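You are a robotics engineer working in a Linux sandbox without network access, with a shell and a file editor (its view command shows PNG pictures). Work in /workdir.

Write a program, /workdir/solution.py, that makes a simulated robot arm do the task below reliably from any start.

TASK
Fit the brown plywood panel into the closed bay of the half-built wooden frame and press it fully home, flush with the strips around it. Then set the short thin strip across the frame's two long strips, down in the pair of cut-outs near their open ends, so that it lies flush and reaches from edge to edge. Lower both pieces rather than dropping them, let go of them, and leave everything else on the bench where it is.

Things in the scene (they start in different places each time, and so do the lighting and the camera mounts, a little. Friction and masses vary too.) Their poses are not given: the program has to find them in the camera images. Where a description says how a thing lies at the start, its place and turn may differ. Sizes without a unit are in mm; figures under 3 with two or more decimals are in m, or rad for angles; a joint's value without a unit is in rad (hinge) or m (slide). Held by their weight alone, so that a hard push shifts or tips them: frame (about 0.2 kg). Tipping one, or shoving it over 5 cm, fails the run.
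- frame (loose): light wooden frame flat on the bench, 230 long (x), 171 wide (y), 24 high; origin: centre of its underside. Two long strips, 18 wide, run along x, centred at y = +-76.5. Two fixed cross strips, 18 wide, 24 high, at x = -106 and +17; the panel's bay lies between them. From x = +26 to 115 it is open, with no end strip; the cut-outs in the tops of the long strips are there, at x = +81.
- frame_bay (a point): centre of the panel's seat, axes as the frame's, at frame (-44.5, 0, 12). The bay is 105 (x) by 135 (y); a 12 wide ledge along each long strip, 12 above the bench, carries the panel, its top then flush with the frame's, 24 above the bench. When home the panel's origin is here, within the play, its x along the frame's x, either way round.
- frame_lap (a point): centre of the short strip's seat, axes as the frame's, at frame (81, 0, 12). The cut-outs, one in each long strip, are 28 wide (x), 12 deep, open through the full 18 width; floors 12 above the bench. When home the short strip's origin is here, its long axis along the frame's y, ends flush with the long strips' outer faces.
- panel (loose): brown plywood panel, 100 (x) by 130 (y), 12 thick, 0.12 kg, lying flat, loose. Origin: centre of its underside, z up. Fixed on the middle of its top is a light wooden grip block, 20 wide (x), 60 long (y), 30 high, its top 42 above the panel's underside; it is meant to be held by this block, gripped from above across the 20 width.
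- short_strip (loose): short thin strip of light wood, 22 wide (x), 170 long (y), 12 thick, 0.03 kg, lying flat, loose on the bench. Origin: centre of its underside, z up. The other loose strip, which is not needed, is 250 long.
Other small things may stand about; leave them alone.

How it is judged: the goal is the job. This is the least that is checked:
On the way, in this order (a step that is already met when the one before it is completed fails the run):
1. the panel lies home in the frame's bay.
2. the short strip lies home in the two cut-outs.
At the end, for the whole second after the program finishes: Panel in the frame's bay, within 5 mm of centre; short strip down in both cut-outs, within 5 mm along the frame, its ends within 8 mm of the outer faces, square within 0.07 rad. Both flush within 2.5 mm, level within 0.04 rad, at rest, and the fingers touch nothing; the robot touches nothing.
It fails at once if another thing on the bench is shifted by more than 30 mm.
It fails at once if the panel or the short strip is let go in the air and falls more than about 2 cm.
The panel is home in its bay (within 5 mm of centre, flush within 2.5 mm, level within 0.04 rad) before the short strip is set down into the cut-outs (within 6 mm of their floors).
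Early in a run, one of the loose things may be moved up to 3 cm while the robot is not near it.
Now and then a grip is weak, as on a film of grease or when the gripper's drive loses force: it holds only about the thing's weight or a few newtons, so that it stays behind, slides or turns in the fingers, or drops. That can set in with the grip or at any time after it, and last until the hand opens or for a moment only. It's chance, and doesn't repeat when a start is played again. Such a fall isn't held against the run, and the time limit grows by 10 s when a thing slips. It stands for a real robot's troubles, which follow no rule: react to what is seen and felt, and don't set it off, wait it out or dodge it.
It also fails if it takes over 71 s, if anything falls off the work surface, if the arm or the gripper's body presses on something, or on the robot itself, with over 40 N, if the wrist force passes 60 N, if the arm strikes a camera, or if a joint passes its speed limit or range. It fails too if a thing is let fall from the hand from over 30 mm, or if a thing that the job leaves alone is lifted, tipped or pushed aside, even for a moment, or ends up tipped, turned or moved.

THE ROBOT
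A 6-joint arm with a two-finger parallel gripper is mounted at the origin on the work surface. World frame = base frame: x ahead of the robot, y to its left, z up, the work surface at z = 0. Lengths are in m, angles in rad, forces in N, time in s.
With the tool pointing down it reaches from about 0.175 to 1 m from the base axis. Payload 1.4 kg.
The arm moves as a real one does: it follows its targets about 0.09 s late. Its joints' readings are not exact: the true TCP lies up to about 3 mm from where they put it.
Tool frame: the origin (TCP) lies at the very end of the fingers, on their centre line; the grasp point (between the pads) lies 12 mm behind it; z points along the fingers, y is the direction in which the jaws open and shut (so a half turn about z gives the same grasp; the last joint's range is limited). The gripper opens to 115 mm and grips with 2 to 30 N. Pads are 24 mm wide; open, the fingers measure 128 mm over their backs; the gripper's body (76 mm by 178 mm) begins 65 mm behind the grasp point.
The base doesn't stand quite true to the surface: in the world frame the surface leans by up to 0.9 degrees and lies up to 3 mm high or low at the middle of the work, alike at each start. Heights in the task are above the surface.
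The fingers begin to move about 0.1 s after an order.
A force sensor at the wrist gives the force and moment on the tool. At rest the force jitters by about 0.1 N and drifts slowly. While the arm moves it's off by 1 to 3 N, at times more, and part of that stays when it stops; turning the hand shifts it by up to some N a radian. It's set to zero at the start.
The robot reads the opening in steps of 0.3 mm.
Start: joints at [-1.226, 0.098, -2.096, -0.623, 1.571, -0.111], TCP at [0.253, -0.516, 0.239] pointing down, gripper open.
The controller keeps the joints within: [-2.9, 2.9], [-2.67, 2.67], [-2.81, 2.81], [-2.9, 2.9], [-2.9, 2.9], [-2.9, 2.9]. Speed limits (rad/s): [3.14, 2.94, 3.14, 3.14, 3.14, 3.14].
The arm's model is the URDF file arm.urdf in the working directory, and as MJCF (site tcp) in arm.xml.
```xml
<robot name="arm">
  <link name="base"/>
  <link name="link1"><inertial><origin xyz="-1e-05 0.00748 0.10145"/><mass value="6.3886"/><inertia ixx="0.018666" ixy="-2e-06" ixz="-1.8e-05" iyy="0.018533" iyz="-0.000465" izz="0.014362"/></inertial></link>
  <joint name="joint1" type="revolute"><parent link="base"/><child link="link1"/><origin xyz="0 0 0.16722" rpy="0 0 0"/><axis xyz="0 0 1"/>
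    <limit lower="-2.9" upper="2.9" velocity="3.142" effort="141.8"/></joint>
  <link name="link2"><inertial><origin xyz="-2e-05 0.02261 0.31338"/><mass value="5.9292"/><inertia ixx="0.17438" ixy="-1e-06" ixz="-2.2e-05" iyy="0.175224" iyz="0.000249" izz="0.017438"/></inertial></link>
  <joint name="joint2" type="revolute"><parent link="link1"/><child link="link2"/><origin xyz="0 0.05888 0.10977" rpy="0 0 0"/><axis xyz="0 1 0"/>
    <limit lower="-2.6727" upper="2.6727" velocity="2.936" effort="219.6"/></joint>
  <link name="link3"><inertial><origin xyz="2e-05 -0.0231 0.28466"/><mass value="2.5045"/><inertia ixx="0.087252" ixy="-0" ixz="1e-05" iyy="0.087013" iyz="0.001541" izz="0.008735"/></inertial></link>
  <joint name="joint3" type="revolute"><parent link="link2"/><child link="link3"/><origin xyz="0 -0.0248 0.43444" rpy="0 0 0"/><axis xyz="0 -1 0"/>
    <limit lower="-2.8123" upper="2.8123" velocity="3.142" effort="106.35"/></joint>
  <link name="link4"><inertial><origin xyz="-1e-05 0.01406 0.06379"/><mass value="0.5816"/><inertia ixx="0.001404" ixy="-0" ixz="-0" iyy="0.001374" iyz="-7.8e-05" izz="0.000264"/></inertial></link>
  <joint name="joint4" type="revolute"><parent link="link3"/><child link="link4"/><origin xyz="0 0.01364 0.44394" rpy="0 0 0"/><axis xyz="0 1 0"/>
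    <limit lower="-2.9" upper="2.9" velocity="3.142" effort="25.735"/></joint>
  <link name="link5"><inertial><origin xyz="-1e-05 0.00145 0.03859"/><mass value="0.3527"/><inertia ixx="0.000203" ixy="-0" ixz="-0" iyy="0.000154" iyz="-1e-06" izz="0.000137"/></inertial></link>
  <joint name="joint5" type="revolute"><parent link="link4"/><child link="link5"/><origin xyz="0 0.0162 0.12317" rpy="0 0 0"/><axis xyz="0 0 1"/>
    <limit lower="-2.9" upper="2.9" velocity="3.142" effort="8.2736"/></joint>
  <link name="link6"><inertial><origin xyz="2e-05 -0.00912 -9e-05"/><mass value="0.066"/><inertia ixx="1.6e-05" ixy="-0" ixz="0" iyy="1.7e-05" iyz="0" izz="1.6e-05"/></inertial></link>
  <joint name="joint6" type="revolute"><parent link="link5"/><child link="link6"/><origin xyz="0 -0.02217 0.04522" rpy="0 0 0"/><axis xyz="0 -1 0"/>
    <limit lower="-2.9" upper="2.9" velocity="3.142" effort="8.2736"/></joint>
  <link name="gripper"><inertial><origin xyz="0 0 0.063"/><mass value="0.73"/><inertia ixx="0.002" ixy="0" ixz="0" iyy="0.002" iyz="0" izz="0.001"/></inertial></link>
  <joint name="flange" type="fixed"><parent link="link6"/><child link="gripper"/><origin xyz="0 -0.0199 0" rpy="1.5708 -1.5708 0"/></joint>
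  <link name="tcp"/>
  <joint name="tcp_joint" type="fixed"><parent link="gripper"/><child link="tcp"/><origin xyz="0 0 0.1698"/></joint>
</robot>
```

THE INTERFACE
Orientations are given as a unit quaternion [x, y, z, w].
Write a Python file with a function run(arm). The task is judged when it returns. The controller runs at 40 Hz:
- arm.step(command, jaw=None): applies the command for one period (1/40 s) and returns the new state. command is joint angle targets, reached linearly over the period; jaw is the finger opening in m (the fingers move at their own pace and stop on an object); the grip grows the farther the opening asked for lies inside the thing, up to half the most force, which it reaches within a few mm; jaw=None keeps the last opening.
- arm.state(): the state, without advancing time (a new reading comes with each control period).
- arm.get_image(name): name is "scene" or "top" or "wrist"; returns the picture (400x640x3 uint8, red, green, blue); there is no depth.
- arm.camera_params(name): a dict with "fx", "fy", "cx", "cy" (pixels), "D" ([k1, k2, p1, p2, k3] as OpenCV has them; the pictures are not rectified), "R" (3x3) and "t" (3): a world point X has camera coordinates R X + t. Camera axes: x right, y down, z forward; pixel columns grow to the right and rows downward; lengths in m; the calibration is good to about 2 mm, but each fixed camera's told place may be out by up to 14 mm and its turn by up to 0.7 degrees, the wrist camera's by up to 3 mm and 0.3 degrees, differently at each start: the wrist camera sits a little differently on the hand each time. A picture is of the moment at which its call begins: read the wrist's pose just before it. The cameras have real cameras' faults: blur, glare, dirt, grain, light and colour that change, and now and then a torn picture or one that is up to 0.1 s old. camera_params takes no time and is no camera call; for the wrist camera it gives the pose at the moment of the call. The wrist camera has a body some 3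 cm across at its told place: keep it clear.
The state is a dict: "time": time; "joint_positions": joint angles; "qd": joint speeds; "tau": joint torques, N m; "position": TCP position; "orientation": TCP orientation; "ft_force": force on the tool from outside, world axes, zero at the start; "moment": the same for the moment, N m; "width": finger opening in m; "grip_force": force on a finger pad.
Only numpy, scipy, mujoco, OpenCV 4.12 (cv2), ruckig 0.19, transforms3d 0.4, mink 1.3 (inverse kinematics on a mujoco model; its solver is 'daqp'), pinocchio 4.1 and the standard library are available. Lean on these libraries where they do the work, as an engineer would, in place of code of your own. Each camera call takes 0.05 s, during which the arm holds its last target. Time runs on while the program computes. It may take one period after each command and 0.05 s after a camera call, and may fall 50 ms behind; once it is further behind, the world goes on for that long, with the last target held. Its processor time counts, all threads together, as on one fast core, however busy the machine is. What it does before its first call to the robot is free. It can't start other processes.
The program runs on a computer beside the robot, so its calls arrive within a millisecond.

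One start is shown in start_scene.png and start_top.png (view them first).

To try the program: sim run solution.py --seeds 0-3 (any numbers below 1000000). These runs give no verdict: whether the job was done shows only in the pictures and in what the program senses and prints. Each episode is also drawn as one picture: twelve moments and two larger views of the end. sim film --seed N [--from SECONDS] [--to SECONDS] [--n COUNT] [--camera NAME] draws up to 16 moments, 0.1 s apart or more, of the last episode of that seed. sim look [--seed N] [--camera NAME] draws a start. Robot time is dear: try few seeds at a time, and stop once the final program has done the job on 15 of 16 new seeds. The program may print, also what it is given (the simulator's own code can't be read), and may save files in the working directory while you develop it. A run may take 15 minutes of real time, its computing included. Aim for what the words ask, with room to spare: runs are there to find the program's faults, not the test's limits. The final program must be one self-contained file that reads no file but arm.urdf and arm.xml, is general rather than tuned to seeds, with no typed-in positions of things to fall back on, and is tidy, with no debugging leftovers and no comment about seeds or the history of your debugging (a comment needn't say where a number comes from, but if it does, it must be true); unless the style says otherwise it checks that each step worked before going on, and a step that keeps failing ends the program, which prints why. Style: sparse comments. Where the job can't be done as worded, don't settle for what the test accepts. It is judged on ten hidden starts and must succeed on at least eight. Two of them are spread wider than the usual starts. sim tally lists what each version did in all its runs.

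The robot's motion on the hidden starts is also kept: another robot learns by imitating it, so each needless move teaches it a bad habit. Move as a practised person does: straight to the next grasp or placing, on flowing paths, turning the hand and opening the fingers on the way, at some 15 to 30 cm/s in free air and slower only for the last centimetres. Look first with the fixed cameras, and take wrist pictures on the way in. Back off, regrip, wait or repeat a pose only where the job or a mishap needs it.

```bash
cd /workdir; ls -la; cat arm.xml; sim --help; nproc
```

View /workdir/start_scene.png

View /workdir/start_top.png

```text
total 560
drwxr-xr-x  3 agent agent   4096 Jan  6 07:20 .
drwxr-xr-x 23 root  root    4096 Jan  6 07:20 ..
-rw-r--r--  1 agent agent   3050 Jan  1  1970 arm.urdf
-rw-r--r--  1 agent agent   2087 Jan  1  1970 arm.xml
drwxr-xr-x  2 agent agent   4096 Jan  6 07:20 pics
-rw-r--r--  1 agent agent 267782 Jan  1  1970 start_scene.png
-rw-r--r--  1 agent agent 282211 Jan  1  1970 start_top.png
<mujoco model="arm">
  <compiler angle="radian" eulerseq="XYZ"/>
  <worldbody>
    <body name="link1" pos="0 0 0.16722" euler="0 0 0">
      <joint name="joint1" axis="0 0 1" range="-2.9 2.9" armature="4.1"/>
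      <inertial pos="-1e-05 0.00748 0.10145" mass="6.3886" fullinertia="0.018666 0.018533 0.014362 -2e-06 -1.8e-05 -0.000465"/>
      <body name="link2" pos="0 0.05888 0.10977" euler="0 0 0">
        <joint name="joint2" axis="0 1 0" range="-2.6727 2.6727" armature="10.9"/>
        <inertial pos="-2e-05 0.02261 0.31338" mass="5.9292" fullinertia="0.17438 0.175224 0.017438 -1e-06 -2.2e-05 0.000249"/>
        <body name="link3" pos="0 -0.0248 0.43444" euler="0 0 0">
          <joint name="joint3" axis="0 -1 0" range="-2.8123 2.8123" armature="3.72"/>
          <inertial pos="2e-05 -0.0231 0.28466" mass="2.5045" fullinertia="0.087252 0.087013 0.008735 -0 1e-05 0.001541"/>
          <body name="link4" pos="0 0.01364 0.44394" euler="0 0 0">
            <joint name="joint4" axis="0 1 0" range="-2.9 2.9" armature="0.237"/>
            <inertial pos="-1e-05 0.01406 0.06379" mass="0.5816" fullinertia="0.001404 0.001374 0.000264 -0 -0 -7.8e-05"/>
            <body name="link5" pos="0 0.0162 0.12317" euler="0 0 0">
              <joint name="joint5" axis="0 0 1" range="-2.9 2.9" armature="0.0234"/>
              <inertial pos="-1e-05 0.00145 0.03859" mass="0.3527" fullinertia="0.000203 0.000154 0.000137 -0 -0 -1e-06"/>
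              <body name="link6" pos="0 -0.02217 0.04522" euler="0 0 0">
                <joint name="joint6" axis="0 -1 0" range="-2.9 2.9" armature="0.0195"/>
                <inertial pos="2e-05 -0.00912 -9e-05" mass="0.066" fullinertia="1.6e-05 1.7e-05 1.6e-05 -0 0 0"/>
                <body name="gripper" pos="0 -0.0199 0" euler="1.5708 -1.5708 0">
                  <inertial pos="0 0 0.063" mass="0.73" diaginertia="0.002 0.002 0.001"/>
                  <site name="tcp" pos="0 0 0.1698"/>
                </body>
              </body>
            </body>
          </body>
        </body>
      </body>
    </body>
  </worldbody>
</mujoco>usage: sim [-h] {run,look,film,tally} ...

positional arguments:
  {run,look,film,tally}

options:
  -h, --help            show this help message and exit
4
```

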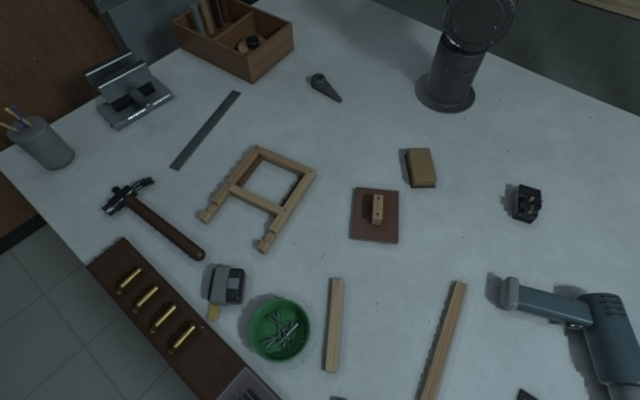

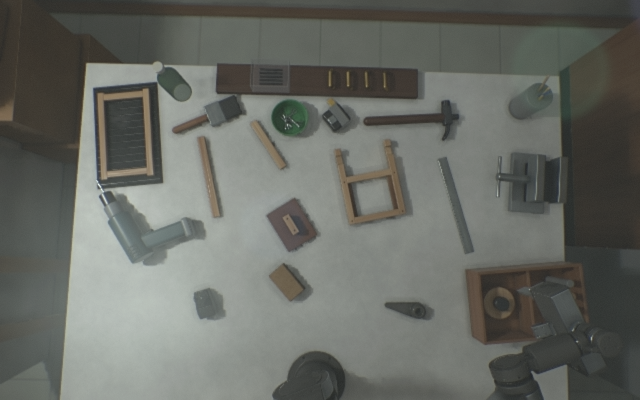

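```bash
cd /workdir; for c in run look film tally; do sim $c --help; done; for s in 1 2 3 4 5 6; do sim look --seed $s; done; ls pics; python -V
```

```text
usage: sim run [-h] [--seeds SEEDS] [--film] program

positional arguments:
  program

options:
  -h, --help     show this help message and exit
  --seeds SEEDS
  --film
usage: sim look [-h] [--seed SEED] [--camera CAMERA]

options:
  -h, --help       show this help message and exit
  --seed SEED
  --camera CAMERA
usage: sim film [-h] [--seed SEED] [--from START] [--to STOP] [--n N]
                [--camera CAMERA]

options:
  -h, --help       show this help message and exit
  --seed SEED
  --from START
  --to STOP
  --n N
  --camera CAMERA
usage: sim tally [-h] [program]

positional arguments:
  program

options:
  -h, --help  show this help message and exit
picture: /workdir/pics/look_1.png
picture: /workdir/pics/look_2.png
picture: /workdir/pics/look_3.png
picture: /workdir/pics/look_4.png
picture: /workdir/pics/look_5.png
picture: /workdir/pics/look_6.png
look_1.png
look_2.png
look_3.png
look_4.png
look_5.png
look_6.png
Python 3.13.15
```

View /workdir/pics/look_1.png

```bash
cd /workdir; python -c "
import cv2
print(cv2.imread('pics/look_1.png').shape)"; sim look --seed 1 --camera wrist; ls pics
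```

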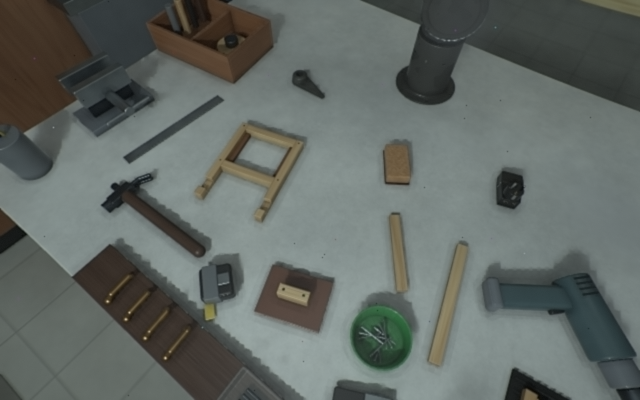

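```text
(400, 640, 3)
picture: /workdir/pics/look_7.png
look_1.png
look_2.png
look_3.png
look_4.png
look_5.png
look_6.png
look_7.png
```

```bash
cd /workdir; mkdir -p data; cat > grab.py <<'E'
import pickle, os, time, numpy as np
def run(arm):
    d={'state':arm.state()}
    for n in ('top','scene','wrist'):
        d[n]=(arm.camera_params(n),[arm.get_image(n) for _ in range(2)])
    print({k:(np.round(v,4).tolist()) for k,v in d['state'].items()})
    for n in ('top','scene','wrist'):
        p=d[n][0]; R=np.array(p['R']); print(n,p['fx'],p['fy'],p['cx'],p['cy'],np.round(p['D'],3),np.round(-R.T@np.array(p['t']),3),np.round(R,2).tolist())
    pickle.dump(d,open('data/g_%d.pkl'%time.time_ns(),'wb'))
E
sim run grab.py --seeds 0-11; ls data pics
```

```text
seed 0: ran (1.6 s)
  peaks (forces smoothed over 0.04 s; joint_speed as a share of its limit): {'wrist_N': 0.02, 'joint_speed': 0.0}
  printed:
    {'time': 0.0, 'joint_positions': [-1.2264, 0.0986, -2.0957, -0.6224, 1.5708, -0.1114], 'qd': [0.0006, -0.0003, -0.0009, -0.0011, -0.0016, -0.0001], 'tau': [0.1111, -17.2615, 15.3452, -2.3399, -0.0021, 0.0202], 'position': [0.2531, -0.5162, 0.2381], 'orientation': [0.8486, -0.5291, -0.0004, -0.0003], 'ft_force': [0.0, 0.0, 0.0], 'moment': [-0.0, -0.0006, 0.0003], 'grip_force': 0.0, 'width': 0.1152}
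    top 392.41 391.91 322.59 199.52 [-0.054  0.061 -0.001 -0.    -0.021] [ 0.457 -0.027  1.182] [[-0.01, -1.0, -0.0], [-1.0, 0.01, -0.06], [0.06, 0.0, -1.0]]
    scene 352.43333333333334 352.43333333333334 319.5 199.5 [-0.05  0.06  0.    0.    0.  ] [0.837 0.248 0.735] [[-0.65, 0.76, 0.03], [0.65, 0.57, -0.51], [-0.4, -0.32, -0.86]]
    wrist 490.5 490.5 316.42 177.2 [-0.  0.  0.  0.  0.] [ 0.273 -0.587  0.388] [[-0.9, -0.44, -0.0], [-0.42, 0.86, 0.27], [-0.12, 0.24, -0.96]]
seed 1: ran (1.6 s)
  peaks (forces smoothed over 0.04 s; joint_speed as a share of its limit): {'wrist_N': 0.02, 'joint_speed': 0.0}
  printed:
    {'time': 0.0, 'joint_positions': [-1.2264, 0.0986, -2.0957, -0.6224, 1.5708, -0.1114], 'qd': [-0.0003, 0.0003, -0.0007, -0.0006, 0.0009, 0.001], 'tau': [0.122, -17.3273, 15.3701, -2.3324, 0.0534, 0.0468], 'position': [0.2531, -0.5162, 0.2381], 'orientation': [0.8486, -0.5291, -0.0004, -0.0003], 'ft_force': [0.0, 0.0, 0.0], 'moment': [0.0065, 0.0043, 0.0024], 'grip_force': 0.0, 'width': 0.1152}
    top 392.41 391.91 322.59 199.52 [-0.054  0.061 -0.001 -0.    -0.021] [ 0.43  -0.013  1.197] [[-0.02, -1.0, -0.01], [-1.0, 0.02, -0.07], [0.08, 0.01, -1.0]]
    scene 352.43333333333334 352.43333333333334 319.5 199.5 [-0.05  0.06  0.    0.    0.  ] [0.842 0.229 0.689] [[-0.6, 0.8, 0.02], [0.68, 0.52, -0.51], [-0.42, -0.29, -0.86]]
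    wrist 490.5 490.5 316.42 177.2 [-0.  0.  0.  0.  0.] [ 0.273 -0.587  0.388] [[-0.9, -0.44, -0.0], [-0.42, 0.86, 0.27], [-0.12, 0.24, -0.96]]
seed 2: ran (1.6 s)
  peaks (forces smoothed over 0.04 s; joint_speed as a share of its limit): {'wrist_N': 0.02, 'joint_speed': 0.0}
  printed:
    {'time': 0.0, 'joint_positions': [-1.2264, 0.0986, -2.0957, -0.6224, 1.5708, -0.1114], 'qd': [-0.0004, -0.0005, 0.0012, -0.0001, 0.0003, -0.0011], 'tau': [0.1113, -17.3715, 15.3433, -2.3409, 0.0025, -0.036], 'position': [0.2531, -0.5162, 0.2381], 'orientation': [0.8486, -0.5291, -0.0004, -0.0003], 'ft_force': [0.0, 0.0, 0.0], 'moment': [-0.0001, 0.0009, 0.0007], 'grip_force': 0.0, 'width': 0.1152}
    top 392.41 391.91 322.59 199.52 [-0.054  0.061 -0.001 -0.    -0.021] [ 0.449 -0.     1.212] [[0.01, -1.0, 0.02], [-1.0, -0.01, -0.07], [0.07, -0.02, -1.0]]
    scene 352.43333333333334 352.43333333333334 319.5 199.5 [-0.05  0.06  0.    0.    0.  ] [0.853 0.261 0.713] [[-0.65, 0.76, 0.0], [0.64, 0.55, -0.53], [-0.4, -0.34, -0.85]]
    wrist 490.5 490.5 316.42 177.2 [-0.  0.  0.  0.  0.] [ 0.273 -0.587  0.388] [[-0.9, -0.44, -0.0], [-0.42, 0.86, 0.27], [-0.12, 0.24, -0.96]]
seed 3: ran (1.6 s)
  peaks (forces smoothed over 0.04 s; joint_speed as a share of its limit): {'wrist_N': 0.02, 'joint_speed': 0.0}
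  printed:
    {'time': 0.0, 'joint_positions': [-1.2264, 0.0986, -2.0957, -0.6224, 1.5708, -0.1114], 'qd': [-0.0006, 0.0007, 0.0005, 0.0002, -0.0008, -0.0008], 'tau': [0.0693, -17.4458, 15.332, -2.2846, 0.0262, -0.0071], 'position': [0.2531, -0.5162, 0.2381], 'orientation': [0.8486, -0.5291, -0.0004, -0.0003], 'ft_force': [0.0, 0.0, 0.0], 'moment': [-0.0051, 0.0008, 0.0039], 'grip_force': 0.0, 'width': 0.1152}
    top 392.41 391.91 322.59 199.52 [-0.054  0.061 -0.001 -0.    -0.021] [ 0.461 -0.016  1.211] [[0.02, -1.0, -0.01], [-1.0, -0.02, -0.04], [0.04, 0.01, -1.0]]
    scene 352.43333333333334 352.43333333333334 319.5 199.5 [-0.05  0.06  0.    0.    0.  ] [0.855 0.247 0.714] [[-0.64, 0.77, 0.0], [0.66, 0.54, -0.52], [-0.4, -0.33, -0.85]]
    wrist 490.5 490.5 316.42 177.2 [-0.  0.  0.  0.  0.] [ 0.273 -0.587  0.388] [[-0.9, -0.44, -0.0], [-0.42, 0.86, 0.27], [-0.12, 0.24, -0.96]]
seed 4: ran (1.6 s)
  peaks (forces smoothed over 0.04 s; joint_speed as a share of its limit): {'wrist_N': 0.02, 'joint_speed': 0.0}
  printed:
    {'time': 0.0, 'joint_positions': [-1.2264, 0.0986, -2.0957, -0.6224, 1.5708, -0.1114], 'qd': [-0.0002, 0.0004, 0.0, -0.0011, -0.0011, 0.0002], 'tau': [0.1025, -17.4104, 15.3317, -2.321, -0.0424, -0.0274], 'position': [0.2531, -0.5162, 0.2381], 'orientation': [0.8486, -0.5291, -0.0004, -0.0003], 'ft_force': [0.0, 0.0, 0.0], 'moment': [0.0009, -0.0017, 0.0079], 'grip_force': 0.0, 'width': 0.1152}
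    top 392.41 391.91 322.59 199.52 [-0.054  0.061 -0.001 -0.    -0.021] [ 0.433 -0.027  1.197] [[0.01, -1.0, -0.02], [-1.0, -0.0, -0.08], [0.08, 0.02, -1.0]]
    scene 352.43333333333334 352.43333333333334 319.5 199.5 [-0.05  0.06  0.    0.    0.  ] [0.852 0.27  0.721] [[-0.61, 0.79, 0.01], [0.66, 0.51, -0.54], [-0.44, -0.32, -0.84]]
    wrist 490.5 490.5 316.42 177.2 [-0.  0.  0.  0.  0.] [ 0.273 -0.587  0.388] [[-0.9, -0.44, -0.0], [-0.42, 0.86, 0.27], [-0.12, 0.24, -0.96]]
seed 5: ran (1.6 s)
  peaks (forces smoothed over 0.04 s; joint_speed as a share of its limit): {'wrist_N': 0.02, 'joint_speed': 0.0}
  printed:
    {'time': 0.0, 'joint_positions': [-1.2264, 0.0986, -2.0957, -0.6224, 1.5708, -0.1114], 'qd': [0.0003, 0.0014, -0.0003, -0.0017, -0.0001, -0.0001], 'tau': [0.1075, -17.5024, 15.2815, -2.2979, -0.0559, 0.0235], 'position': [0.2531, -0.5162, 0.2381], 'orientation': [0.8486, -0.5291, -0.0004, -0.0003], 'ft_force': [0.0, 0.0, 0.0], 'moment': [-0.0076, -0.0027, -0.0006], 'grip_force': 0.0, 'width': 0.1152}
    top 392.41 391.91 322.59 199.52 [-0.054  0.061 -0.001 -0.    -0.021] [ 0.444 -0.004  1.187] [[-0.02, -1.0, 0.01], [-1.0, 0.02, -0.06], [0.06, -0.01, -1.0]]
    scene 352.43333333333334 352.43333333333334 319.5 199.5 [-0.05  0.06  0.    0.    0.  ] [0.847 0.241 0.717] [[-0.67, 0.74, 0.02], [0.63, 0.59, -0.52], [-0.39, -0.33, -0.86]]
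    wrist 490.5 490.5 316.42 177.2 [-0.  0.  0.  0.  0.] [ 0.273 -0.587  0.388] [[-0.9, -0.44, -0.0], [-0.42, 0.86, 0.27], [-0.12, 0.24, -0.96]]
seed 6: ran (1.6 s)
  peaks (forces smoothed over 0.04 s; joint_speed as a share of its limit): {'wrist_N': 0.02, 'joint_speed': 0.0}
  printed:
    {'time': 0.0, 'joint_positions': [-1.2264, 0.0986, -2.0957, -0.6224, 1.5708, -0.1114], 'qd': [-0.0007, 0.0012, 0.0005, -0.0012, -0.0009, 0.0003], 'tau': [0.0869, -17.4157, 15.3399, -2.274, 0.0505, 0.0225], 'position': [0.2531, -0.5162, 0.2381], 'orientation': [0.8486, -0.5291, -0.0004, -0.0003], 'ft_force': [0.0, 0.0, 0.0], 'moment': [0.0009, -0.0051, 0.0035], 'grip_force': 0.0, 'width': 0.1152}
    top 392.41 391.91 322.59 199.52 [-0.054  0.061 -0.001 -0.    -0.021] [ 0.468 -0.028  1.195] [[0.02, -1.0, -0.0], [-1.0, -0.02, -0.05], [0.05, 0.0, -1.0]]
    scene 352.43333333333334 352.43333333333334 319.5 199.5 [-0.05  0.06  0.    0.    0.  ] [0.84  0.249 0.726] [[-0.63, 0.78, 0.01], [0.67, 0.55, -0.5], [-0.4, -0.31, -0.86]]
    wrist 490.5 490.5 316.42 177.2 [-0.  0.  0.  0.  0.] [ 0.273 -0.587  0.388] [[-0.9, -0.44, -0.0], [-0.42, 0.86, 0.27], [-0.12, 0.24, -0.96]]
seed 7: ran (1.6 s)
  peaks (forces smoothed over 0.04 s; joint_speed as a share of its limit): {'wrist_N': 0.02, 'joint_speed': 0.0}
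  printed:
    {'time': 0.0, 'joint_positions': [-1.2264, 0.0986, -2.0957, -0.6224, 1.5708, -0.1114], 'qd': [-0.0005, 0.0001, 0.0004, -0.0004, 0.0005, -0.0009], 'tau': [0.1012, -17.3592, 15.2993, -2.2261, -0.036, -0.0697], 'position': [0.2531, -0.5162, 0.2381], 'orientation': [0.8486, -0.5291, -0.0004, -0.0003], 'ft_force': [0.0, 0.0, 0.0], 'moment': [0.006, -0.0021, -0.0055], 'grip_force': 0.0, 'width': 0.1152}
    top 392.41 391.91 322.59 199.52 [-0.054  0.061 -0.001 -0.    -0.021] [ 0.425 -0.027  1.183] [[0.03, -1.0, -0.02], [-1.0, -0.03, -0.09], [0.08, 0.02, -1.0]]
    scene 352.43333333333334 352.43333333333334 319.5 199.5 [-0.05  0.06  0.    0.    0.  ] [0.828 0.238 0.691] [[-0.64, 0.77, 0.0], [0.65, 0.55, -0.52], [-0.4, -0.33, -0.85]]
    wrist 490.5 490.5 316.42 177.2 [-0.  0.  0.  0.  0.] [ 0.273 -0.587  0.388] [[-0.9, -0.44, -0.0], [-0.42, 0.86, 0.27], [-0.12, 0.24, -0.96]]
seed 8: ran (1.6 s)
  peaks (forces smoothed over 0.04 s; joint_speed as a share of its limit): {'wrist_N': 0.02, 'joint_speed': 0.0}
  printed:
    {'time': 0.0, 'joint_positions': [-1.2264, 0.0986, -2.0957, -0.6224, 1.5708, -0.1114], 'qd': [-0.0005, 0.0005, 0.0004, -0.0005, -0.0005, 0.0002], 'tau': [0.0937, -17.4561, 15.2575, -2.2276, -0.0486, -0.0175], 'position': [0.2531, -0.5162, 0.2381], 'orientation': [0.8486, -0.5291, -0.0004, -0.0003], 'ft_force': [0.0, 0.0, 0.0], 'moment': [-0.0057, 0.002, 0.0012], 'grip_force': 0.0, 'width': 0.1152}
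    top 392.41 391.91 322.59 199.52 [-0.054  0.061 -0.001 -0.    -0.021] [ 0.466 -0.011  1.2  ] [[0.02, -1.0, 0.02], [-1.0, -0.02, -0.05], [0.05, -0.02, -1.0]]
    scene 352.43333333333334 352.43333333333334 319.5 199.5 [-0.05  0.06  0.    0.    0.  ] [0.874 0.253 0.69 ] [[-0.61, 0.79, -0.01], [0.65, 0.49, -0.57], [-0.45, -0.35, -0.82]]
    wrist 490.5 490.5 316.42 177.2 [-0.  0.  0.  0.  0.] [ 0.273 -0.587  0.388] [[-0.9, -0.44, -0.0], [-0.42, 0.86, 0.27], [-0.12, 0.24, -0.96]]
seed 9: ran (1.6 s)
  peaks (forces smoothed over 0.04 s; joint_speed as a share of its limit): {'wrist_N': 0.02, 'joint_speed': 0.0}
  printed:
    {'time': 0.0, 'joint_positions': [-1.2264, 0.0986, -2.0957, -0.6224, 1.5708, -0.1114], 'qd': [-0.0009, -0.0003, -0.0, -0.0006, -0.0003, -0.0007], 'tau': [0.0695, -17.383, 15.3451, -2.366, -0.0468, 0.0659], 'position': [0.2531, -0.5162, 0.2381], 'orientation': [0.8486, -0.5291, -0.0004, -0.0003], 'ft_force': [0.0, 0.0, 0.0], 'moment': [0.0012, -0.0031, -0.0029], 'grip_force': 0.0, 'width': 0.1152}
    top 392.41 391.91 322.59 199.52 [-0.054  0.061 -0.001 -0.    -0.021] [ 0.45  -0.012  1.206] [[-0.03, -1.0, -0.0], [-1.0, 0.03, -0.08], [0.08, 0.0, -1.0]]
    scene 352.43333333333334 352.43333333333334 319.5 199.5 [-0.05  0.06  0.    0.    0.  ] [0.839 0.26  0.704] [[-0.66, 0.75, 0.02], [0.63, 0.57, -0.52], [-0.4, -0.33, -0.85]]
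    wrist 490.5 490.5 316.42 177.2 [-0.  0.  0.  0.  0.] [ 0.273 -0.587  0.388] [[-0.9, -0.44, -0.0], [-0.42, 0.86, 0.27], [-0.12, 0.24, -0.96]]
seed 10: ran (1.6 s)
  peaks (forces smoothed over 0.04 s; joint_speed as a share of its limit): {'wrist_N': 0.02, 'joint_speed': 0.0}
  printed:
    {'time': 0.0, 'joint_positions': [-1.2264, 0.0986, -2.0957, -0.6224, 1.5708, -0.1114], 'qd': [0.0004, 0.0005, 0.0012, -0.001, -0.0002, -0.0001], 'tau': [0.0709, -17.4311, 15.2943, -2.276, 0.067, 0.0021], 'position': [0.2531, -0.5162, 0.2381], 'orientation': [0.8486, -0.5291, -0.0004, -0.0003], 'ft_force': [0.0, 0.0, 0.0], 'moment': [-0.0054, 0.0035, 0.0029], 'grip_force': 0.0, 'width': 0.1152}
    top 392.41 391.91 322.59 199.52 [-0.054  0.061 -0.001 -0.    -0.021] [ 0.472 -0.03   1.209] [[0.02, -1.0, -0.01], [-1.0, -0.02, -0.03], [0.03, 0.01, -1.0]]
    scene 352.43333333333334 352.43333333333334 319.5 199.5 [-0.05  0.06  0.    0.    0.  ] [0.839 0.261 0.717] [[-0.67, 0.75, 0.01], [0.64, 0.58, -0.49], [-0.38, -0.32, -0.87]]
    wrist 490.5 490.5 316.42 177.2 [-0.  0.  0.  0.  0.] [ 0.273 -0.587  0.388] [[-0.9, -0.44, -0.0], [-0.42, 0.86, 0.27], [-0.12, 0.24, -0.96]]
seed 11: ran (1.6 s)
  peaks (forces smoothed over 0.04 s; joint_speed as a share of its limit): {'wrist_N': 0.02, 'joint_speed': 0.0}
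  printed:
    {'time': 0.0, 'joint_positions': [-1.2264, 0.0986, -2.0957, -0.6224, 1.5708, -0.1114], 'qd': [0.0005, -0.0003, -0.0008, -0.0016, -0.0007, -0.0004], 'tau': [0.0662, -17.4337, 15.2639, -2.2328, 0.0225, -0.106], 'position': [0.2531, -0.5162, 0.2381], 'orientation': [0.8486, -0.5291, -0.0004, -0.0003], 'ft_force': [0.0, 0.0, 0.0], 'moment': [0.0035, -0.0065, -0.0058], 'grip_force': 0.0, 'width': 0.1152}
    top 392.41 391.91 322.59 199.52 [-0.054  0.061 -0.001 -0.    -0.021] [ 0.437 -0.024  1.211] [[-0.0, -1.0, -0.02], [-1.0, 0.01, -0.07], [0.07, 0.02, -1.0]]
    scene 352.43333333333334 352.43333333333334 319.5 199.5 [-0.05  0.06  0.    0.    0.  ] [0.83  0.267 0.714] [[-0.66, 0.75, 0.01], [0.63, 0.57, -0.53], [-0.41, -0.35, -0.84]]
    wrist 490.5 490.5 316.42 177.2 [-0.  0.  0.  0.  0.] [ 0.273 -0.587  0.388] [[-0.9, -0.44, -0.0], [-0.42, 0.86, 0.27], [-0.12, 0.24, -0.96]]
12 run
data:
g_1799220049491466266.pkl
g_1799220049537043503.pkl
g_1799220049637949667.pkl
g_1799220051071940259.pkl
g_1799220053606436363.pkl
g_1799220054109649855.pkl
g_1799220054237725824.pkl
g_1799220056686764831.pkl
g_1799220059354656128.pkl
g_1799220059776814876.pkl
g_1799220059967412114.pkl
g_1799220062314057827.pkl

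pics:
look_1.png
look_2.png
look_3.png
look_4.png
look_5.png
look_6.png
look_7.png
```

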